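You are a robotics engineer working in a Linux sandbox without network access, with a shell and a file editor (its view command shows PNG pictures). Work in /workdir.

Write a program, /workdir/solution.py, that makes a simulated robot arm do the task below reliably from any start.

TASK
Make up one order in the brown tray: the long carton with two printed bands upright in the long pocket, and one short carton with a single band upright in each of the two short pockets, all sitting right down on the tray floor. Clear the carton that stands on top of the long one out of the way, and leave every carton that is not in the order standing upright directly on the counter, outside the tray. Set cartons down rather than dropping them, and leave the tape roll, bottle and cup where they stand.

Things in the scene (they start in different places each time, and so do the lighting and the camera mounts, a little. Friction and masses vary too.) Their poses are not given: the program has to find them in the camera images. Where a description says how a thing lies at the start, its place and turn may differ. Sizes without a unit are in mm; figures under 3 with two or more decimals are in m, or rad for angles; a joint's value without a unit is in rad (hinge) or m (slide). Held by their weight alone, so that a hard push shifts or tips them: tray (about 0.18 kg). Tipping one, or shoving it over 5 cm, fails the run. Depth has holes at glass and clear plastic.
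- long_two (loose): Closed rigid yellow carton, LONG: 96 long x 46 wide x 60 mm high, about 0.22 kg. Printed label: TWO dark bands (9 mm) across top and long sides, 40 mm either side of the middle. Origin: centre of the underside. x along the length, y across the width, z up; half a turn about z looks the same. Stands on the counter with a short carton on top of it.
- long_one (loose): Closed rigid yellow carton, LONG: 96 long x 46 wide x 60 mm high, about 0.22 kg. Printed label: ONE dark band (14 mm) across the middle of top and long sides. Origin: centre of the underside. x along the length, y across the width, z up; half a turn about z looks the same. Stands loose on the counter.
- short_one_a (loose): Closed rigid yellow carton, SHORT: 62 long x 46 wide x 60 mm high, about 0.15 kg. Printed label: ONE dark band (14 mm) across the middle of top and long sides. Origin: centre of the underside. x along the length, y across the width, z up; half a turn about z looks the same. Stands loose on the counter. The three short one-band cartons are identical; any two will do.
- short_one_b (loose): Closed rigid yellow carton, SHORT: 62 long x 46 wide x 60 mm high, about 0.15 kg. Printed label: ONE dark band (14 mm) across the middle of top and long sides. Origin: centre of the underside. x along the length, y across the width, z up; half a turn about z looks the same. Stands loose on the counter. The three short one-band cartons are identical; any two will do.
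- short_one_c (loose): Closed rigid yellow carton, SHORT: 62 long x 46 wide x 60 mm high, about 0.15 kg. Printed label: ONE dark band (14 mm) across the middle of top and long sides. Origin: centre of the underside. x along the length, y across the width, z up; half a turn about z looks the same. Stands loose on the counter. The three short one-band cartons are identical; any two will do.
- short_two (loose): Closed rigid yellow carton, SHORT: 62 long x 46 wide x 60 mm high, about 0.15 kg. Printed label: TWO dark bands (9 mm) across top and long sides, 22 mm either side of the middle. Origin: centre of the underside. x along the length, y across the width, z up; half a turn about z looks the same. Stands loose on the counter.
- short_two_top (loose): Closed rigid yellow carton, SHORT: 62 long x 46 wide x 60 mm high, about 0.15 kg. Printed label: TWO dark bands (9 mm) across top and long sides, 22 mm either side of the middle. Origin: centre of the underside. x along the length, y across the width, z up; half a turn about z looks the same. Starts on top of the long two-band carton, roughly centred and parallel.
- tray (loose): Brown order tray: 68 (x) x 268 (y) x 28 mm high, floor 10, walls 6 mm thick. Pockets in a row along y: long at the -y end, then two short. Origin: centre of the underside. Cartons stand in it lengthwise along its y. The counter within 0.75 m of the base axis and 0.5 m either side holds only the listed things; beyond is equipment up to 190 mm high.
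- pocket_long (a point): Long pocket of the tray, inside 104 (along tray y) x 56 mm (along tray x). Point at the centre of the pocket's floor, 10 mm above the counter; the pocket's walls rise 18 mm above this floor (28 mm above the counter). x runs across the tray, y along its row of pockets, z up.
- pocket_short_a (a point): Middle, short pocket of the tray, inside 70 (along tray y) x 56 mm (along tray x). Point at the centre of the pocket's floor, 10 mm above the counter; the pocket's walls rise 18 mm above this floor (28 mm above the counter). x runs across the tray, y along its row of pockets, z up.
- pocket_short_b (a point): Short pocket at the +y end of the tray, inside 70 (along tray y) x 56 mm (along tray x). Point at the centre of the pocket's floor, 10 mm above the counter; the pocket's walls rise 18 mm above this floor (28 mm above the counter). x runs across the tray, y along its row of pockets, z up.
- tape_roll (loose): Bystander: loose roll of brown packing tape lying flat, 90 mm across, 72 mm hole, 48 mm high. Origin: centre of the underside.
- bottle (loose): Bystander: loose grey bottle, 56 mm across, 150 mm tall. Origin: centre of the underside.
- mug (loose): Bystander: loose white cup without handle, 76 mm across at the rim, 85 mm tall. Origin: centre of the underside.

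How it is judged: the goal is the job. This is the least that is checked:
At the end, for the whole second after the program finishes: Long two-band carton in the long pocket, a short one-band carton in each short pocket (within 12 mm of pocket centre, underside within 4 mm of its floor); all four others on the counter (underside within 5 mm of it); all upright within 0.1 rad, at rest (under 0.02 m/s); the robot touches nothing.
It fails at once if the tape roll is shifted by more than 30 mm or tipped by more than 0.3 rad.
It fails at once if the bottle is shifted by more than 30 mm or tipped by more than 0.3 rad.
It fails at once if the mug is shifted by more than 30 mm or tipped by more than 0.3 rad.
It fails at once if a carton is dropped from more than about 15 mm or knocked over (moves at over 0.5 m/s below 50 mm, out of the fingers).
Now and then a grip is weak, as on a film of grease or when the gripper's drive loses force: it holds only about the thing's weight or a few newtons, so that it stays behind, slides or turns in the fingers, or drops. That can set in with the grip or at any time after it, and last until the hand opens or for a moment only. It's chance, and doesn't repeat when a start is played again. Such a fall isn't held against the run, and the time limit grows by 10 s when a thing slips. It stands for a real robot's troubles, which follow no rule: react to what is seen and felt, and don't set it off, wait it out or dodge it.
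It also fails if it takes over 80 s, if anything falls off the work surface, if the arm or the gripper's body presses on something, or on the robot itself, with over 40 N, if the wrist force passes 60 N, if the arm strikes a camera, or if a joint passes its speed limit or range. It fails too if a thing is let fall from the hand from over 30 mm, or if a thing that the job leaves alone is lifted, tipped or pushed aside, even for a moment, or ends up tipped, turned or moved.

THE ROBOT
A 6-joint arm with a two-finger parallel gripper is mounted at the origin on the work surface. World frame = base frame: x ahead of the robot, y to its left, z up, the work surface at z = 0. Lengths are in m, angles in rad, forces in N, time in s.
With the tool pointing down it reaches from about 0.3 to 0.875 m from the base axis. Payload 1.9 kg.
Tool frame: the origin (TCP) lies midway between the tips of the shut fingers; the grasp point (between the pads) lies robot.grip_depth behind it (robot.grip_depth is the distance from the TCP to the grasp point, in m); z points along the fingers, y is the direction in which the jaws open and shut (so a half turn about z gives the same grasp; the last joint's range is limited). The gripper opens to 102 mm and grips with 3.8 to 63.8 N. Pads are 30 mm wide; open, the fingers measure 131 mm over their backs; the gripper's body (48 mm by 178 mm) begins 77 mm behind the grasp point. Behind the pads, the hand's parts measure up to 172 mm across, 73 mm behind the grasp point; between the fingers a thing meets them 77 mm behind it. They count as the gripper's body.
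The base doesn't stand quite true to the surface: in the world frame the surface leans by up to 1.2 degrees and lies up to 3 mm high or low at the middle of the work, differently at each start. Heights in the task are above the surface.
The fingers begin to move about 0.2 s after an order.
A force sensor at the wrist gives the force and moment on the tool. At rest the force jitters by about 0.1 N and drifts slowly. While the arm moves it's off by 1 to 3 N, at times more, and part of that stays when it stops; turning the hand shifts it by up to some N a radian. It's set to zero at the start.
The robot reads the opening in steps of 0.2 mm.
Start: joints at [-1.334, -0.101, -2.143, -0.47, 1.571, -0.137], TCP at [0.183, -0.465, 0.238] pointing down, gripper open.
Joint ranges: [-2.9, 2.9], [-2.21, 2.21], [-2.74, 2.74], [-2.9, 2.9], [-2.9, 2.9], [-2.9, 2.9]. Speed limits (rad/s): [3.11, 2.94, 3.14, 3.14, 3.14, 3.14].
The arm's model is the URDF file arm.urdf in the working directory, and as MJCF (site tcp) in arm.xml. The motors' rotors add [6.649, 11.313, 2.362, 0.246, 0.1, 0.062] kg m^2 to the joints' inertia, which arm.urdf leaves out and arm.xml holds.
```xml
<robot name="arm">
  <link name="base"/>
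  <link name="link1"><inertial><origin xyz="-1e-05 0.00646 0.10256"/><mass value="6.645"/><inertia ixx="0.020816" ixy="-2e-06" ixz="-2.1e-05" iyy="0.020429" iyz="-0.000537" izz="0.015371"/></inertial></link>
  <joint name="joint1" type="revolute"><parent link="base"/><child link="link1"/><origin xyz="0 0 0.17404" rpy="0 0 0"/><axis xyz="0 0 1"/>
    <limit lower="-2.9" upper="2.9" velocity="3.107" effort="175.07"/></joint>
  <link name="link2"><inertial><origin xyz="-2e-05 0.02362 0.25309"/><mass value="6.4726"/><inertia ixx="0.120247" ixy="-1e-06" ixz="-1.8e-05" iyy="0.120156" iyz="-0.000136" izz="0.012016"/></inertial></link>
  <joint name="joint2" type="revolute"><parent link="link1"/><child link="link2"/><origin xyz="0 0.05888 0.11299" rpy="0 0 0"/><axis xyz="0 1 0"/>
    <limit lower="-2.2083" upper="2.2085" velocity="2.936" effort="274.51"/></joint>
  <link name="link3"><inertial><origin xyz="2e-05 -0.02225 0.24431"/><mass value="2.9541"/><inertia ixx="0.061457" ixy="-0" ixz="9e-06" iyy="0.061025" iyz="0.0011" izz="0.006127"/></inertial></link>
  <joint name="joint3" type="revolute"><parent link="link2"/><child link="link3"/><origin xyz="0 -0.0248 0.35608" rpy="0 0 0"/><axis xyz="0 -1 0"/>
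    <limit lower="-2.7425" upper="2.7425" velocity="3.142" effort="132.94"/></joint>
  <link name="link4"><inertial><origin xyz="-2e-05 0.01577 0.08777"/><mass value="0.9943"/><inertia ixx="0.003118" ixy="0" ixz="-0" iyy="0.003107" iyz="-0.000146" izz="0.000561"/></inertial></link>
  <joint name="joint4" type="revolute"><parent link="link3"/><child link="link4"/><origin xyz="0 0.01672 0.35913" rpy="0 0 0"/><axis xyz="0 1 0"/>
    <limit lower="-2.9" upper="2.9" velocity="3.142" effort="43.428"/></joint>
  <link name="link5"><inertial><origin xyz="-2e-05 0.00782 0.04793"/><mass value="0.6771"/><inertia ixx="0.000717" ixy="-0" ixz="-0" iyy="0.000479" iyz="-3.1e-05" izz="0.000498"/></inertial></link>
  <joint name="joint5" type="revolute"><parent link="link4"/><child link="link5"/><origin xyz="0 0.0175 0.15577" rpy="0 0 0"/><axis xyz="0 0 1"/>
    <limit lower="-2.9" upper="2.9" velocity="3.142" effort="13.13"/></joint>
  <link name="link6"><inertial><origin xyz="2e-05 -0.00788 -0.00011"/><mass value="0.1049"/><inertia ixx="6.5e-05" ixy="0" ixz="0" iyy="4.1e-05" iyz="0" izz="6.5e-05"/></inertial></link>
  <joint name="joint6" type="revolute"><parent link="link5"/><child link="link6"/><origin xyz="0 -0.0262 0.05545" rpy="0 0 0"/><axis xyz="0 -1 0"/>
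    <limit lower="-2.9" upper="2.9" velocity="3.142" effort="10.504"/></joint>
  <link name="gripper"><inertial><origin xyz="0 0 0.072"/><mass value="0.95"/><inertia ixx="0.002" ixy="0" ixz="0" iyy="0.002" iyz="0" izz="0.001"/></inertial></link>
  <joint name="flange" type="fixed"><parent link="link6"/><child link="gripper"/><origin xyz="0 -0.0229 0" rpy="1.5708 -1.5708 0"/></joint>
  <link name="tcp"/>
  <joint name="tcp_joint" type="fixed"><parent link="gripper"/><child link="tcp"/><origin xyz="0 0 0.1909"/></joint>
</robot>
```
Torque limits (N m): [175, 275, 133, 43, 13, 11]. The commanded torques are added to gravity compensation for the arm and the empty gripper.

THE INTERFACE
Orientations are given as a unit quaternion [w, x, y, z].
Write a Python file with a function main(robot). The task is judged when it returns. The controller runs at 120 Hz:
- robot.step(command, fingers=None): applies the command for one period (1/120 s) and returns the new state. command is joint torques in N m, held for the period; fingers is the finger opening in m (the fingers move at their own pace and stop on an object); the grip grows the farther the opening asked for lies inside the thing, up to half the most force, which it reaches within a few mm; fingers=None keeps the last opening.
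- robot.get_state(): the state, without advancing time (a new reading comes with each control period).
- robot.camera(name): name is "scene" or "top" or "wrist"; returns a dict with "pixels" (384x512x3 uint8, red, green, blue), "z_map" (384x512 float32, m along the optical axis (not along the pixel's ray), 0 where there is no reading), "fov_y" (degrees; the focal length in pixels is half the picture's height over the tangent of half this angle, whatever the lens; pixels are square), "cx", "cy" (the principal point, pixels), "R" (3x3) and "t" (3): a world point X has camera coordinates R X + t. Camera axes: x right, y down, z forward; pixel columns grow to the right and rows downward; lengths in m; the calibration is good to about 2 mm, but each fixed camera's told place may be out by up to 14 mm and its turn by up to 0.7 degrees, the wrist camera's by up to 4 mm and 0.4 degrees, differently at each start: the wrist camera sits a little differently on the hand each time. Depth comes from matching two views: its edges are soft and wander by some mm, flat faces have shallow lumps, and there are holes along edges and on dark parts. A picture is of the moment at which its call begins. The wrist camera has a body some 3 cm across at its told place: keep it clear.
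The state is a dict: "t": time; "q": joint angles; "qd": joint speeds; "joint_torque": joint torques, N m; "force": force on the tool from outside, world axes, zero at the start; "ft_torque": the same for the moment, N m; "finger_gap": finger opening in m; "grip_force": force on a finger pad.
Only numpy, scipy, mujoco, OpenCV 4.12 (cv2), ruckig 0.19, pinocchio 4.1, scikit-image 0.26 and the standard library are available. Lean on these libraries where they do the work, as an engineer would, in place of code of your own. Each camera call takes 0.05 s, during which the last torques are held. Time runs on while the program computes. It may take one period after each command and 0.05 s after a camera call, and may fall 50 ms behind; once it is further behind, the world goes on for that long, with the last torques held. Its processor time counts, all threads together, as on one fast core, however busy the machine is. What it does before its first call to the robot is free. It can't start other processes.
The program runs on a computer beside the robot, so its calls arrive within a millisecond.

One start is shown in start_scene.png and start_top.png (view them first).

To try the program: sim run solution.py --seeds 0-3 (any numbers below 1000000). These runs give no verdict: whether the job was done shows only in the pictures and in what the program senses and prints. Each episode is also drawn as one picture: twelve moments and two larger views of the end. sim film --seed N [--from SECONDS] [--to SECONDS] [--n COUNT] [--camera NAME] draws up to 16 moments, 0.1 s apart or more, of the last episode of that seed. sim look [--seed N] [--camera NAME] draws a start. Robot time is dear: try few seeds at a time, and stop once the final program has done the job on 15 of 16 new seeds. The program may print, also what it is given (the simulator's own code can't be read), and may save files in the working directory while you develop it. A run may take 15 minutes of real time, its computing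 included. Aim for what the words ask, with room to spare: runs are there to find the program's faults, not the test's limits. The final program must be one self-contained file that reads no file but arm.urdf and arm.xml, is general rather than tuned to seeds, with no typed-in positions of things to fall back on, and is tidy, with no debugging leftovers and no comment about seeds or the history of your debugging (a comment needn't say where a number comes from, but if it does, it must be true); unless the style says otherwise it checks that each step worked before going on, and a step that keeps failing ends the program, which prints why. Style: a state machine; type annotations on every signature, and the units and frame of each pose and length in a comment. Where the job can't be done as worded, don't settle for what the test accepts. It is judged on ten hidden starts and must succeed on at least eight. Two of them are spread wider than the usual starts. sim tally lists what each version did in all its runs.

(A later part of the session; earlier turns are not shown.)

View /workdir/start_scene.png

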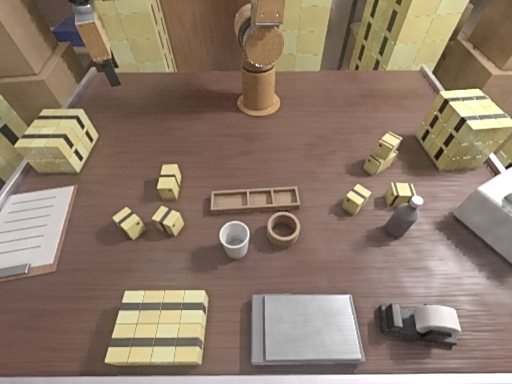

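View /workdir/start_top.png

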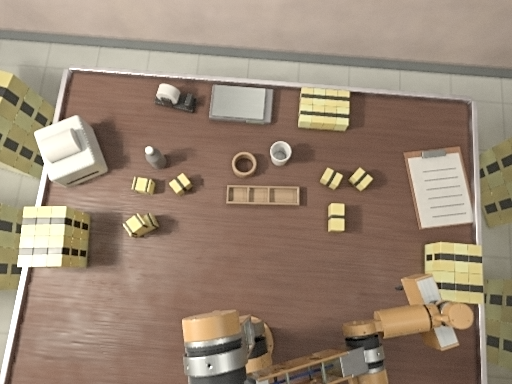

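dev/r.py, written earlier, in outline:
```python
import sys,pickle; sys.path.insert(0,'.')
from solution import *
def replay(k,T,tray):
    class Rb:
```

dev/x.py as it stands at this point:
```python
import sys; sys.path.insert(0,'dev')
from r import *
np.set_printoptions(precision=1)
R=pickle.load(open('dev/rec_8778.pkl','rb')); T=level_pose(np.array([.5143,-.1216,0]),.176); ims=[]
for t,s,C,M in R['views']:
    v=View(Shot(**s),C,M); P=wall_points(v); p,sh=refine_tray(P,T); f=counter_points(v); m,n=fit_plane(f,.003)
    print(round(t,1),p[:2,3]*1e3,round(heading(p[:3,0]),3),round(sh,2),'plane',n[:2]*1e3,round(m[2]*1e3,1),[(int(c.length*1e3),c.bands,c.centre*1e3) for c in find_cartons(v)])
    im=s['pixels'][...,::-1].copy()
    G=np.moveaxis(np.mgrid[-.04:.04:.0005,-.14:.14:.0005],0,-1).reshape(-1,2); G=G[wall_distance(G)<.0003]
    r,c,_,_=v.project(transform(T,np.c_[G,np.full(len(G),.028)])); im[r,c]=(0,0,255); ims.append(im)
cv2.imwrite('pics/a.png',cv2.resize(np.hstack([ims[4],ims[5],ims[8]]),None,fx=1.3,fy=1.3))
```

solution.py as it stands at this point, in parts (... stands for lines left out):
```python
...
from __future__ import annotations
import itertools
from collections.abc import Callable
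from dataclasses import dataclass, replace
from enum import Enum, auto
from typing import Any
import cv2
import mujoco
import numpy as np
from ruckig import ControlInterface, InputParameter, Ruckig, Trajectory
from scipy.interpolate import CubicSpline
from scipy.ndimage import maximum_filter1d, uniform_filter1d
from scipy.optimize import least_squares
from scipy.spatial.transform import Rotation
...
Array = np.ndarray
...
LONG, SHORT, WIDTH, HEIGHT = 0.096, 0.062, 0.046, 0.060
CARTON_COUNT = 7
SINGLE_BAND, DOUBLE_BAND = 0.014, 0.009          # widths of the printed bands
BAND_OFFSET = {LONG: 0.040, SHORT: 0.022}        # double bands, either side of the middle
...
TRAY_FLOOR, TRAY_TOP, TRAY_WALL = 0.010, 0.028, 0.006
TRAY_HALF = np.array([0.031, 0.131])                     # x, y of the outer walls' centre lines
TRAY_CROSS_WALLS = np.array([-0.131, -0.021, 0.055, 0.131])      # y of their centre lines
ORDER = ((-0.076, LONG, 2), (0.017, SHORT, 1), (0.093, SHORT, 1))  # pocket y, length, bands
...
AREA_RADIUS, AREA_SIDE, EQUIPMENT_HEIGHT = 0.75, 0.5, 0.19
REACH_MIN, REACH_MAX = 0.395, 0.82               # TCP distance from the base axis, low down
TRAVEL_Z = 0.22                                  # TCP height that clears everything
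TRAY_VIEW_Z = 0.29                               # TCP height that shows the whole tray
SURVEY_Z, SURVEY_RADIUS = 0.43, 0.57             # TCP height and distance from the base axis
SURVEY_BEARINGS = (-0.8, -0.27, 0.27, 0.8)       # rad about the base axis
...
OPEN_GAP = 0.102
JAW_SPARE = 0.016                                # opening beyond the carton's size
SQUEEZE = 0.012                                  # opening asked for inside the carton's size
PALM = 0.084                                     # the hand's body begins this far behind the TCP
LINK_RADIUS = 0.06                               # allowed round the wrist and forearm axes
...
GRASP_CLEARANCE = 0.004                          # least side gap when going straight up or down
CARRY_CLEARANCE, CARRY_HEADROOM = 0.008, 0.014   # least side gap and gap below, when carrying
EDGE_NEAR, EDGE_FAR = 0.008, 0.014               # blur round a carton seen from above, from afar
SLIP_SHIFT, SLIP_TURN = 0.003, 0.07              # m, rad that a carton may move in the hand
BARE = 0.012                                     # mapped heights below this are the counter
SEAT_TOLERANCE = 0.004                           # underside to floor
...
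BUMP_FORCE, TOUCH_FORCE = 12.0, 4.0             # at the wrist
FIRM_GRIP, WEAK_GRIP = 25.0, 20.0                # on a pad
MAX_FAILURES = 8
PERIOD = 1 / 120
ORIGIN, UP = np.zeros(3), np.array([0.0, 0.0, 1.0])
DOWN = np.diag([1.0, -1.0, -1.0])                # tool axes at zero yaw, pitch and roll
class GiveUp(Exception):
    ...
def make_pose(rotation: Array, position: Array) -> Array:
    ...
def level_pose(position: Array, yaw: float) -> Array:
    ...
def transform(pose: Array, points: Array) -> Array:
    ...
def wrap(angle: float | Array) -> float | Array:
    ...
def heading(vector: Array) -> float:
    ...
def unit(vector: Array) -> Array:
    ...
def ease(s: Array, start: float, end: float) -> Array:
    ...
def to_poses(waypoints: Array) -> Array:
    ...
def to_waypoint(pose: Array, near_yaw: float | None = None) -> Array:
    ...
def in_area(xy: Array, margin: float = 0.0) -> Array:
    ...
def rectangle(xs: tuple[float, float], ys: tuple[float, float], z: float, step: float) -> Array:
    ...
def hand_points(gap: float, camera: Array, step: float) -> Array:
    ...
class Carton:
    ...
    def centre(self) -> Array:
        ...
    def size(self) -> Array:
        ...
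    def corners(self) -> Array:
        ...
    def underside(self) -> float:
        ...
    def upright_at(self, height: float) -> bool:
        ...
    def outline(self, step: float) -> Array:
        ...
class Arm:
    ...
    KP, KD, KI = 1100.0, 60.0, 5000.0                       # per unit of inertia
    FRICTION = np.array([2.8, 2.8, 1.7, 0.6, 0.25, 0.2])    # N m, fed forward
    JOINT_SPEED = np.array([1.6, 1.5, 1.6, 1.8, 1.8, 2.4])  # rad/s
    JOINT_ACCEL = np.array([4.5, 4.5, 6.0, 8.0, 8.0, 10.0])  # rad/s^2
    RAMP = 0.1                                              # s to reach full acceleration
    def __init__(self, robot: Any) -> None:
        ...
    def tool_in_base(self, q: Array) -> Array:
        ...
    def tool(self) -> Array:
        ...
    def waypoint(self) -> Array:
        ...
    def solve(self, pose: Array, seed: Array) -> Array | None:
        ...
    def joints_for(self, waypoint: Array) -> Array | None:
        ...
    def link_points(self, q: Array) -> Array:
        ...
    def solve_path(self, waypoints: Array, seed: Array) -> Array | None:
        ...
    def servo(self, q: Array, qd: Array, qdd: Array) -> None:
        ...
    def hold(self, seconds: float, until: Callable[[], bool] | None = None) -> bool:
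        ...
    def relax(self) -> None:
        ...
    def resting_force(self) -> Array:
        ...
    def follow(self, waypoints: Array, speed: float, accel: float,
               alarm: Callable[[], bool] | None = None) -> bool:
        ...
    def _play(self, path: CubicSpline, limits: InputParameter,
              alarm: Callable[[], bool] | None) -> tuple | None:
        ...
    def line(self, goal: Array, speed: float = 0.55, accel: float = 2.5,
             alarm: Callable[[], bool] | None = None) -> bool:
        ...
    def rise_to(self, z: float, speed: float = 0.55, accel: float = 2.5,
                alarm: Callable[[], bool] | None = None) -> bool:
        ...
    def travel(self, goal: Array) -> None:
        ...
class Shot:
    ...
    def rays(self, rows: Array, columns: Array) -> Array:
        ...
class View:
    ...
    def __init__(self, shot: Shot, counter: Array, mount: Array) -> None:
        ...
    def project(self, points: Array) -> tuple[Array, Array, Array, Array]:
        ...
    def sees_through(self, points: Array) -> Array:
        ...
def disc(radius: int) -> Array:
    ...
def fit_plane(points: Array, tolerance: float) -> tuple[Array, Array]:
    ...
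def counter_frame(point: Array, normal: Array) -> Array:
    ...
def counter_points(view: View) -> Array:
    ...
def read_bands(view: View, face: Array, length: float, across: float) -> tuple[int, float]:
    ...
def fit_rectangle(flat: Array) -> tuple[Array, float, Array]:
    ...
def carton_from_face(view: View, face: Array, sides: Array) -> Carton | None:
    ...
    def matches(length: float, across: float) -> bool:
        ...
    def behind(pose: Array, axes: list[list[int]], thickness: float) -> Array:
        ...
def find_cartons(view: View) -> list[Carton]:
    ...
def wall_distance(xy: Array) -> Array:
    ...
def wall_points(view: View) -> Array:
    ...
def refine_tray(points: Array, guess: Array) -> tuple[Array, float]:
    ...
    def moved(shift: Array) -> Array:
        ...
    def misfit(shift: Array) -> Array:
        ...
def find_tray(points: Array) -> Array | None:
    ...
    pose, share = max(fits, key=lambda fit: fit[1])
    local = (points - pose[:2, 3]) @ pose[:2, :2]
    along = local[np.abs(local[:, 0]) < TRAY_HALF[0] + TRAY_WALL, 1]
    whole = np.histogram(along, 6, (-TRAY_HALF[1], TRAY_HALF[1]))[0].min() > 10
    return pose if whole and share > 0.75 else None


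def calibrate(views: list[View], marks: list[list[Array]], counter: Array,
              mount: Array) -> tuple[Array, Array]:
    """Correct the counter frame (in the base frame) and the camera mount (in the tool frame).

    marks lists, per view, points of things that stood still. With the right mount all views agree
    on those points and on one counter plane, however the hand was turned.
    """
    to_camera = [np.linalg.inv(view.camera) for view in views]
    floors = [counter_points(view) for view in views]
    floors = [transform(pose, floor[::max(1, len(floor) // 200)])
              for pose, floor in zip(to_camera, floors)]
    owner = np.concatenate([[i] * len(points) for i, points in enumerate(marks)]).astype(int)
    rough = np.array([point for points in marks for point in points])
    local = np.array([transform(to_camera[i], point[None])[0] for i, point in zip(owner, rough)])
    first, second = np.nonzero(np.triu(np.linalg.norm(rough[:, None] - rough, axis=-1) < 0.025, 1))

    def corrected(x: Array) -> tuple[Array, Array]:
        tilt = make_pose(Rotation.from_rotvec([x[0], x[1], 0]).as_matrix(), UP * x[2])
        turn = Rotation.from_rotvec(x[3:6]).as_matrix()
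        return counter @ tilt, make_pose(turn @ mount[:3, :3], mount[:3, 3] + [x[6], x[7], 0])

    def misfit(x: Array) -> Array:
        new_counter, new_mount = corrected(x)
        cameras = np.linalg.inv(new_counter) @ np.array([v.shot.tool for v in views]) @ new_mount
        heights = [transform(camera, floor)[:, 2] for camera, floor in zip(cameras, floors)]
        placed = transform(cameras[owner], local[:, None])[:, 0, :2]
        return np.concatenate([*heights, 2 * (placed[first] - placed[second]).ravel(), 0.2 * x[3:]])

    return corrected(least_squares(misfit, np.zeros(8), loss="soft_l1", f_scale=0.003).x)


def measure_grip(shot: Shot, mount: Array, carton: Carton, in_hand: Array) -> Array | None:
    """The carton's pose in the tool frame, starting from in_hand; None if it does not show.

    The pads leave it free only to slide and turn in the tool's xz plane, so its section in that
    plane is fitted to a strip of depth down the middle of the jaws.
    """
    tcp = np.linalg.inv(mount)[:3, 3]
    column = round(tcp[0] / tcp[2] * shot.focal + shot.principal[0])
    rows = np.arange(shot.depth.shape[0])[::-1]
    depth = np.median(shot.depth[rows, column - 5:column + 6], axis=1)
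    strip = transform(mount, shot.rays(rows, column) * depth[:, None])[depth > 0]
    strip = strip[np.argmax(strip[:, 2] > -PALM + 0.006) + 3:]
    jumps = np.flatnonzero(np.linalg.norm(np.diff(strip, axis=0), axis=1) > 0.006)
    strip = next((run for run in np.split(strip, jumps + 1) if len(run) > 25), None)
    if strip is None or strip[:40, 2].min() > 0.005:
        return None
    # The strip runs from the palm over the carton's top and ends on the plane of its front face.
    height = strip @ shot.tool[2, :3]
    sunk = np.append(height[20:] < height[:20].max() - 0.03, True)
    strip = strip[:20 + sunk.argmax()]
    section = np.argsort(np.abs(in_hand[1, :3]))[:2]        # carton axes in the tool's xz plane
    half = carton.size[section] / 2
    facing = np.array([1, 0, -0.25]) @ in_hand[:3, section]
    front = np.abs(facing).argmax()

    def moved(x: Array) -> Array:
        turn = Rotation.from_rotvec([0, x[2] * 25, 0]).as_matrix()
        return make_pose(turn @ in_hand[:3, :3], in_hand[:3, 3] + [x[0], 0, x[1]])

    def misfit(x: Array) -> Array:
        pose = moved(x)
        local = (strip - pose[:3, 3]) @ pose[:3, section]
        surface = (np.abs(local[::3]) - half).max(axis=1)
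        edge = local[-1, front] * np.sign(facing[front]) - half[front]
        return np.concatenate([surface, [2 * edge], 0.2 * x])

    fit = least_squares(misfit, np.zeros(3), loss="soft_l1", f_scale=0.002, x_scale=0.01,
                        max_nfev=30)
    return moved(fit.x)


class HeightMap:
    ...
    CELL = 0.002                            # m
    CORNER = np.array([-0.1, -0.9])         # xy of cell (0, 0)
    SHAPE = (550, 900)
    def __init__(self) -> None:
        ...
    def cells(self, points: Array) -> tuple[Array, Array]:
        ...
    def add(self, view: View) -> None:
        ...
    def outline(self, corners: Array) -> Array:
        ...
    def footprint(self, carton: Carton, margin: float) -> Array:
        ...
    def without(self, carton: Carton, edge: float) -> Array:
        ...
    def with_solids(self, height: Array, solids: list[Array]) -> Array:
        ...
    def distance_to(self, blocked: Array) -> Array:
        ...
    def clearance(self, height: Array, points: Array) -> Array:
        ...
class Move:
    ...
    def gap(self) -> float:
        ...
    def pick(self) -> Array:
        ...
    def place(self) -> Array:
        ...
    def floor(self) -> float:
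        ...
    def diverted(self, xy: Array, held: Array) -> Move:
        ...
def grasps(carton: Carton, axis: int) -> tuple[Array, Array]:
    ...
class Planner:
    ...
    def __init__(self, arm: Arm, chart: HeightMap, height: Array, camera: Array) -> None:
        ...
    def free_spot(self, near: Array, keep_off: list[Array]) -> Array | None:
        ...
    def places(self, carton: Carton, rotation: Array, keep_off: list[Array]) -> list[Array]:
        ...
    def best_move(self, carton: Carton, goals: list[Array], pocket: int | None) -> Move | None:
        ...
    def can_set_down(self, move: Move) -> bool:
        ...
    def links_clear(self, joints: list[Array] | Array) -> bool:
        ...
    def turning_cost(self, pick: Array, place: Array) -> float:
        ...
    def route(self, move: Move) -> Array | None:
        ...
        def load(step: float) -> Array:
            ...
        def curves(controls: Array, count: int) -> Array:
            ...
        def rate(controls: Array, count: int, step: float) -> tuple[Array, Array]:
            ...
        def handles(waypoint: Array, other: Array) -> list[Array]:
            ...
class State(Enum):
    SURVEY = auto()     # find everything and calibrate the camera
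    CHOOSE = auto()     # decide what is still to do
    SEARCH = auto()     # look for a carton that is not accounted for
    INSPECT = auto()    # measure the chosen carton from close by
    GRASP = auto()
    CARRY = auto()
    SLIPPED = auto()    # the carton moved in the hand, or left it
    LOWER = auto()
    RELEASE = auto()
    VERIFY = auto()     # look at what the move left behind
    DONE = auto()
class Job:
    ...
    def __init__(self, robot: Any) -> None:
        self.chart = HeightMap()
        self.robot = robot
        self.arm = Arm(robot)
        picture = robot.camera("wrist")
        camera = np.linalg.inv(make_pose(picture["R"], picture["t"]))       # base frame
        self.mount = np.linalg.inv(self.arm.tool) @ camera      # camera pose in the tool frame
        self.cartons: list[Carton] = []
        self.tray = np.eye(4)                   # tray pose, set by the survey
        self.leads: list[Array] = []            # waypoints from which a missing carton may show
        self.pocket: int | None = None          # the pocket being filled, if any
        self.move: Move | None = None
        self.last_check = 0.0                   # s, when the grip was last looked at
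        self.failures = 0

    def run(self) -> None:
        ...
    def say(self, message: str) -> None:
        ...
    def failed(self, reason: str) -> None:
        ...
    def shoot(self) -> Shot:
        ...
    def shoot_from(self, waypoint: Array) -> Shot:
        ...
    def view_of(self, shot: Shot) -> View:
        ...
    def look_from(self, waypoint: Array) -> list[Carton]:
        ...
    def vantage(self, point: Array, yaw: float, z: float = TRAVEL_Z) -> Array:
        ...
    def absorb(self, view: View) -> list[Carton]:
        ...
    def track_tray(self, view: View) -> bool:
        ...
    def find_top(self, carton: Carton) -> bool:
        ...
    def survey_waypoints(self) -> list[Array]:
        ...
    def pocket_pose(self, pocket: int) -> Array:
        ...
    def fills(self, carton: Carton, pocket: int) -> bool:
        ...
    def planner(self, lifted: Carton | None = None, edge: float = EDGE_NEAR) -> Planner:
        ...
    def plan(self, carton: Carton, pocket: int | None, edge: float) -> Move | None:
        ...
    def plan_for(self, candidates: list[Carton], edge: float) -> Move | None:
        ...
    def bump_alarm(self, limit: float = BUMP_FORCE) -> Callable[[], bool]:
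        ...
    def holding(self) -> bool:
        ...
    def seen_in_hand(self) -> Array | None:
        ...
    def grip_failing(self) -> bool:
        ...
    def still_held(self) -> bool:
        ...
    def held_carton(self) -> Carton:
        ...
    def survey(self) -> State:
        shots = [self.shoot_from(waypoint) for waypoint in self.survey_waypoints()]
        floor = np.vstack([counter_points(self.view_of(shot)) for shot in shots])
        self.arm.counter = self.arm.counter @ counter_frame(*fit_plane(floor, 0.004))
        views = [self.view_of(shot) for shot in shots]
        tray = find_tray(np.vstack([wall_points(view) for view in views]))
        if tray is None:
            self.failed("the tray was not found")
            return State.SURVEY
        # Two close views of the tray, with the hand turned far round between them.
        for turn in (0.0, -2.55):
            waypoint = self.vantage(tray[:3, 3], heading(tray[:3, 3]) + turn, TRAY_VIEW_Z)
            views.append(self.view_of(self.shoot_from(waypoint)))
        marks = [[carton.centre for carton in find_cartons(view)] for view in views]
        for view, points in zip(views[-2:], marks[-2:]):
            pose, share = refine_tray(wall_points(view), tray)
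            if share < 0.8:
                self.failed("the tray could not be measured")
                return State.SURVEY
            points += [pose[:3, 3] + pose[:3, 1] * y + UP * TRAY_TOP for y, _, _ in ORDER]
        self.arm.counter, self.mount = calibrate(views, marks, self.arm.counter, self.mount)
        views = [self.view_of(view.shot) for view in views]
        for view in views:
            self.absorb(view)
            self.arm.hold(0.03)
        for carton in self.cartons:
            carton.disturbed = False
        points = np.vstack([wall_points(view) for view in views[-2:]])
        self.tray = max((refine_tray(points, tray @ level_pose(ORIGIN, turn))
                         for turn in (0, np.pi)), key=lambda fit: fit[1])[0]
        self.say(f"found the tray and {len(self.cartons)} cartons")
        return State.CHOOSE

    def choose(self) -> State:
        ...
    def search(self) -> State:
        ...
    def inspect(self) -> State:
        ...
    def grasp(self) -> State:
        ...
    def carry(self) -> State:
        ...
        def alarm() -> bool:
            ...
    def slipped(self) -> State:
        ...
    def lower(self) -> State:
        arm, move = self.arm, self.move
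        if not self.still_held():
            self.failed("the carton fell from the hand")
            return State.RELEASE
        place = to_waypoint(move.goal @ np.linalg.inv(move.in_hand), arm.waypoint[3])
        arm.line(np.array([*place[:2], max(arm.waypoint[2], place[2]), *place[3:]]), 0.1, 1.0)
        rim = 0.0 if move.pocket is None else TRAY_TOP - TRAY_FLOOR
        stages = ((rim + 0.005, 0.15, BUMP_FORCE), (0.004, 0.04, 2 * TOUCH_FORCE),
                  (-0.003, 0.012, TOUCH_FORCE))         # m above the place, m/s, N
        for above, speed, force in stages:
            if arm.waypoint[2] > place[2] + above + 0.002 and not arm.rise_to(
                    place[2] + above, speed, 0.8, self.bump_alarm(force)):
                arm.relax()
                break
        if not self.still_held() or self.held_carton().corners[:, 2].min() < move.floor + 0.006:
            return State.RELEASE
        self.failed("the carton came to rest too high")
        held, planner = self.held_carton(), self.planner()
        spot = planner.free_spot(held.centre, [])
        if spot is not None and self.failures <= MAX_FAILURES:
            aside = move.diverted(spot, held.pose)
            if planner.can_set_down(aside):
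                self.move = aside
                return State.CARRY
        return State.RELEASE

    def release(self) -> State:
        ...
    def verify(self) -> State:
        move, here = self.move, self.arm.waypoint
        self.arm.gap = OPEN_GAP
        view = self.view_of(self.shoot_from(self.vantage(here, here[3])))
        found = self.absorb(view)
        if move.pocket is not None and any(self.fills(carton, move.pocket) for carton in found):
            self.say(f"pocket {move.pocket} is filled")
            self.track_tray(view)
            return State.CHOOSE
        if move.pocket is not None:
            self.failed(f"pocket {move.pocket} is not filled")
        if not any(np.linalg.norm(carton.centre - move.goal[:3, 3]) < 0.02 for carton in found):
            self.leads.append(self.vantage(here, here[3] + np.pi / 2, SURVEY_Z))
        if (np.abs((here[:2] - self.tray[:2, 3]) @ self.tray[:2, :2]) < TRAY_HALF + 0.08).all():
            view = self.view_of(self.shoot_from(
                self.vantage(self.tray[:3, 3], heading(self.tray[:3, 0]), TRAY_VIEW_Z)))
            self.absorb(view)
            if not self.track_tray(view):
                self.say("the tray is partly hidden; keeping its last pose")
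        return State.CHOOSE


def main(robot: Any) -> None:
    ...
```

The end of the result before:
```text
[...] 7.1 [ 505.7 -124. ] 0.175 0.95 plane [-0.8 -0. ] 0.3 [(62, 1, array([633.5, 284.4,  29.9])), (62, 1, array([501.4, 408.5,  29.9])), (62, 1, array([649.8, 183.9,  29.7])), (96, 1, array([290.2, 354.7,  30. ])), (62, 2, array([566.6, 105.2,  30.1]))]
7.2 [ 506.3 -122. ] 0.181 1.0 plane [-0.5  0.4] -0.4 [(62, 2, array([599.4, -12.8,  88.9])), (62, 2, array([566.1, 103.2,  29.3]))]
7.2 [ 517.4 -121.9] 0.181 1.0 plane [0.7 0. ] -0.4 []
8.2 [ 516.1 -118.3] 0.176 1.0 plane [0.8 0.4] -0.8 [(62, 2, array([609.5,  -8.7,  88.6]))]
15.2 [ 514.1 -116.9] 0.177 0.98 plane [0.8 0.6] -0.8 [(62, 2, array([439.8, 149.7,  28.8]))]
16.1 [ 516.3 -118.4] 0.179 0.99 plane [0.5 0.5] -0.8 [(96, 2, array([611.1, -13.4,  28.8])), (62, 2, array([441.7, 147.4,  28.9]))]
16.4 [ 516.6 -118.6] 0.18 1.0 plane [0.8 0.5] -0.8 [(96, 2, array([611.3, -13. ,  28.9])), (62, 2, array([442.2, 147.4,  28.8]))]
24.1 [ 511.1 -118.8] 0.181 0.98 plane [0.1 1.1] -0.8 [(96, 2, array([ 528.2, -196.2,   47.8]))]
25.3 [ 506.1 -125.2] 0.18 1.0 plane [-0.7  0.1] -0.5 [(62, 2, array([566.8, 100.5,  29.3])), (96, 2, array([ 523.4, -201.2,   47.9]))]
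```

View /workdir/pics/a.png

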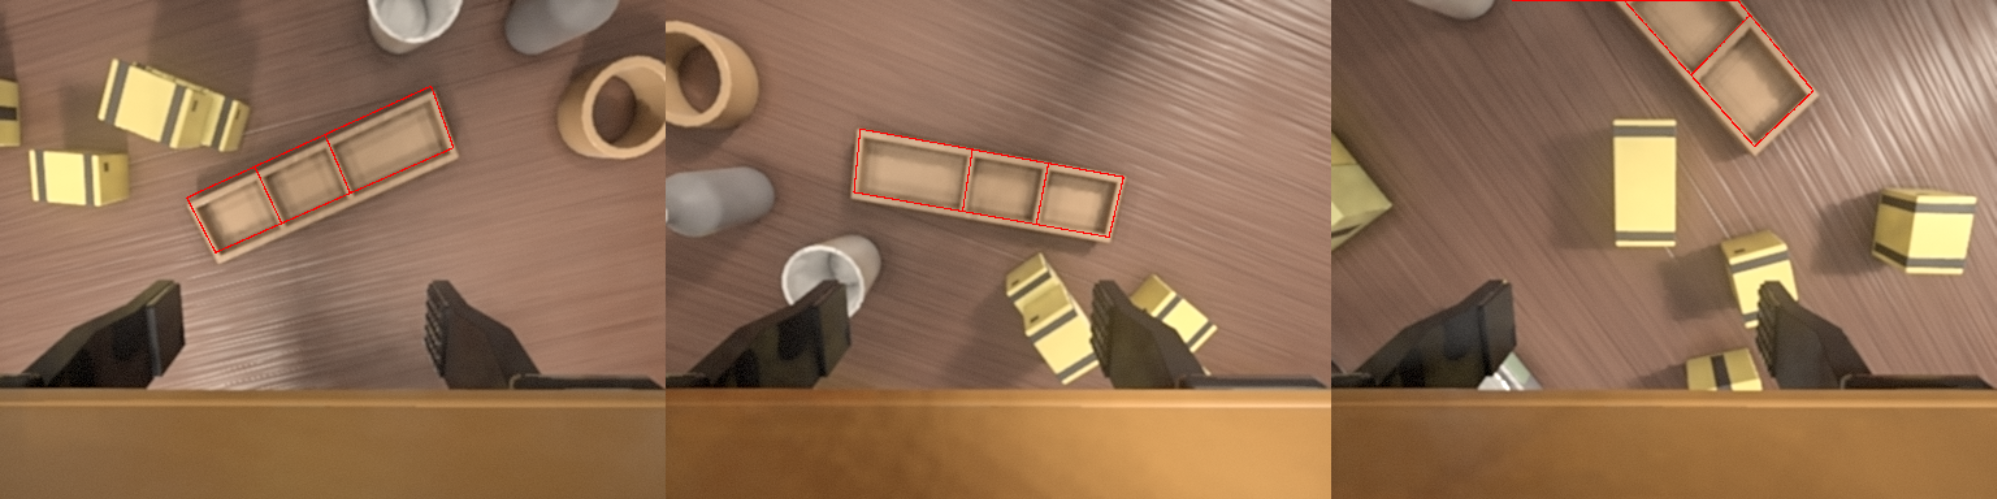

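```bash
cd /workdir; python - <<'E'
exec(open('dev/ed.py').read())
between("def calibrate(","def measure_grip",'''def calibrate(views: list[View], tray: Array, counter: Array, mount: Array) -> tuple[Array, Array]:
    """Correct the counter frame (in the base frame) and the camera mount (in the tool frame).

    With the right mount, all views agree on one counter plane and on where things stand, however
    the hand was turned. The last two views look straight down on the tray, whose rough pose is
    given; they count far more than the cartons, most of which are seen at a slant.
    """
    floors, marks = [], []          # in the camera frame of each view
    for i, view in enumerate(views):
        to_camera = np.linalg.inv(view.camera)
        floor = counter_points(view)
        floors.append(transform(to_camera, floor[::max(1, len(floor) // 200)]))
        sightings = [(carton.centre, 0.4) for carton in find_cartons(view)]
        if i >= len(views) - 2:
            middle = refine_tray(wall_points(view), tray)[0][:3, 3]
            sightings.append((middle + UP * TRAY_TOP, 20.0))
        marks += [(i, weight, point, transform(to_camera, point[None]))
                  for point, weight in sightings]
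    owner, weights, rough, local = (np.array(column) for column in zip(*marks))
    first, second = np.nonzero(np.triu(np.linalg.norm(rough[:, None] - rough, axis=-1) < 0.025, 1))

    def corrected(x: Array) -> tuple[Array, Array]:
        tilt = make_pose(Rotation.from_rotvec([x[0], x[1], 0]).as_matrix(), UP * x[2])
        turn = Rotation.from_rotvec(x[3:6]).as_matrix()
        return counter @ tilt, make_pose(turn @ mount[:3, :3], mount[:3, 3] + [x[6], x[7], 0])

    def misfit(x: Array) -> Array:
        new_counter, new_mount = corrected(x)
        cameras = np.linalg.inv(new_counter) @ np.array([v.shot.tool for v in views]) @ new_mount
        heights = [transform(camera, floor)[:, 2] for camera, floor in zip(cameras, floors)]
        placed = transform(cameras[owner], local)[:, 0, :2]
        apart = (placed[first] - placed[second]) * weights[first, None]
        return np.concatenate([*heights, apart.ravel(), 0.2 * x[3:]])

    return corrected(least_squares(misfit, np.zeros(8)).x)


''')
between("        marks = [[carton.centre","        self.say(f\"found the tray",'''        self.arm.counter, self.mount = calibrate(views, tray, self.arm.counter, self.mount)
        views = [self.view_of(view.shot) for view in views]
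        walls = [wall_points(view) for view in views[-2:]]
        self.tray, share = max((refine_tray(np.vstack(walls), tray @ level_pose(ORIGIN, turn))
                                for turn in (0, np.pi)), key=lambda fit: fit[1])
        one, other = (refine_tray(points, self.tray)[0][:3, 3] for points in walls)
        if share < 0.85 or np.linalg.norm(one - other) > 0.002:
            self.failed("the two views of the tray do not agree")
            return State.SURVEY
        for view in views:
            self.absorb(view)
            self.arm.hold(0.03)
        for carton in self.cartons:
            carton.disturbed = False
''')
rep('''        self.failed("the carton came to rest too high")
''','''        self.failed("the carton came to rest too high")
        self.jammed = True
''')
rep("        self.last_check = 0.0 ","        self.jammed = False                     # a carton would not go down, so check the tray\n        self.last_check = 0.0 ")
rep('''        if (np.abs((here[:2] - self.tray[:2, 3]) @ self.tray[:2, :2]) < TRAY_HALF + 0.08).all():
''','''        from_tray = np.abs((here[:2] - self.tray[:2, 3]) @ self.tray[:2, :2])
        if self.jammed or (from_tray < TRAY_HALF + 0.08).all():
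            self.jammed = False
''')
open('solution.py','w').write(s)
E
cat > dev/x.py <<'E'
import sys,glob; sys.path.insert(0,'dev')
from r import *
np.set_printoptions(precision=1)
for f in sorted(glob.glob('dev/rec_*')):
  R=pickle.load(open(f,'rb')); _,_,C,M=R['views'][0]
  V=[View(Shot(**v[1]),C,M) for v in R['views'][:6]]; T=find_tray(np.vstack([wall_points(v) for v in V[:4]])); C2,M2=calibrate(V,T,C,M)
  print(f,M[:2,3]*1e3,M2[:2,3]*1e3,np.degrees(Rotation.from_matrix(M2[:3,:3]@M[:3,:3].T).as_rotvec()).round(2).tolist())
  for c,m in ((C,M),(C2,M2)):
    V=[View(Shot(**v[1]),c,m) for v in R['views'][4:11]]; F=[refine_tray(wall_points(v),T) for v in V]; T0=(F[0][0]+F[1][0])/2
    print('   ',[str(np.r_[(p-T0)[:2,3]*1e3,np.degrees(heading(p[:3,0])-heading(T0[:3,0]))]) for p,s in F if s>.9])
E
python dev/x.py; sed -n '/    def survey(self)/,/def choose/p' solution.py
```

```text
dev/rec_417d.pkl [71.  14.7] [71.5 14.8] [0.01, 0.01, 0.06]
    ['[-0.5 -0.   0. ]', '[ 0.5  0.  -0. ]', '[ 1.6  0.2 -0.1]', '[-0.1  1.9 -0.1]', '[ 1.5  0.1 -0. ]', '[1.6 0.1 0. ]', '[-0.5 -0.7 -0.2]']
    ['[-0. -0.  0.]', '[ 0.  0. -0.]', '[ 1.5 -0.1 -0.1]', '[-0.5  1.5 -0.1]', '[ 1.4 -0.2 -0.1]', '[ 1.4 -0.1  0. ]', '[-0.6 -1.1 -0.2]']
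dev/rec_4fef.pkl [69.3 16.7] [70. 17.] [-0.01, 0.01, 0.02]
    ['[-0.9 -0.  -0. ]', '[0.9 0.  0. ]', '[ 0.  -0.4 -0. ]', '[-0.6 -2.   0.1]', '[ 0.1 -1.  -0.1]', '[ 0.1 -0.8 -0.1]', '[ 0.1 -0.9 -0.2]']
    ['[-0.  0. -0.]', '[ 0. -0.  0.]', '[ 0.7 -0.7 -0. ]', '[ 0.1 -2.4  0.1]', '[ 0.7 -1.3 -0.1]', '[ 0.8 -1.1 -0.1]', '[ 0.8 -1.2 -0.2]']
dev/rec_5325.pkl [66.4 15. ] [67.5 15. ] [-0.01, 0.02, -0.02]
    ['[-1.1 -0.2 -0.1]', '[1.1 0.2 0.1]', '[3.1 0.8 0.6]', '[1.1 1.5 0.2]', '[2.  1.1 0. ]', '[-0.1 -0.9 -0.1]', '[ 0.  -0.4 -0.1]']
    ['[-0.  -0.  -0.1]', '[0.  0.  0.1]', '[2.6 0.  0.6]', '[0.7 0.8 0.3]', '[1.8 0.2 0.1]', '[-0.4 -1.7 -0.1]', '[ 1.1 -0.1 -0.1]']
dev/rec_8778.pkl [63.8 13.5] [69.2 14. ] [0.02, 0.05, 0.02]
    ['[-5.6 -0.   0. ]', '[ 5.6  0.  -0. ]', '[ 4.3  3.6 -0.3]', '[ 2.3  5.  -0.2]', '[ 4.4  3.5 -0.1]', '[ 4.8  3.4 -0.1]', '[-0.7  3.2  0. ]']
    ['[-0.  0.  0.]', '[ 0. -0. -0.]', '[ 0.6  0.9 -0.3]', '[-1.3  2.2 -0.2]', '[ 0.9  0.7 -0.1]', '[ 1.3  0.5 -0.1]', '[ 0.  -0.8  0. ]']
dev/rec_9a32.pkl [69.5 14.1] [70.7 14. ] [-0.01, 0.01, 0.01]
    ['[-1.2 -0.5  0. ]', '[ 1.2  0.5 -0. ]', '[-1.2 -0.3 -0.1]', '[3.5 1.2 2. ]', '[ 0.8 -1.3  0.5]']
    ['[-0. -0.  0.]', '[ 0.  0. -0.]', '[-0.4 -0.9 -0.1]', '[4.6 1.8 2. ]', '[0.4 0.4 0.5]']
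    def survey(self) -> State:
        shots = [self.shoot_from(waypoint) for waypoint in self.survey_waypoints()]
        floor = np.vstack([counter_points(self.view_of(shot)) for shot in shots])
        self.arm.counter = self.arm.counter @ counter_frame(*fit_plane(floor, 0.004))
        views = [self.view_of(shot) for shot in shots]
        tray = find_tray(np.vstack([wall_points(view) for view in views]))
        if tray is None:
            self.failed("the tray was not found")
            return State.SURVEY
        # Two close views of the tray, with the hand turned far round between them.
        for turn in (0.0, -2.55):
            waypoint = self.vantage(tray[:3, 3], heading(tray[:3, 3]) + turn, TRAY_VIEW_Z)
            views.append(self.view_of(self.shoot_from(waypoint)))
        self.arm.counter, self.mount = calibrate(views, tray, self.arm.counter, self.mount)
        views = [self.view_of(view.shot) for view in views]
        walls = [wall_points(view) for view in views[-2:]]
        self.tray, share = max((refine_tray(np.vstack(walls), tray @ level_pose(ORIGIN, turn))
                                for turn in (0, np.pi)), key=lambda fit: fit[1])
        one, other = (refine_tray(points, self.tray)[0][:3, 3] for points in walls)
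        if share < 0.85 or np.linalg.norm(one - other) > 0.002:
            self.failed("the two views of the tray do not agree")
            return State.SURVEY
        for view in views:
            self.absorb(view)
            self.arm.hold(0.03)
        for carton in self.cartons:
            carton.disturbed = False
        self.say(f"found the tray and {len(self.cartons)} cartons")
        return State.CHOOSE

    def choose(self) -> State:
```

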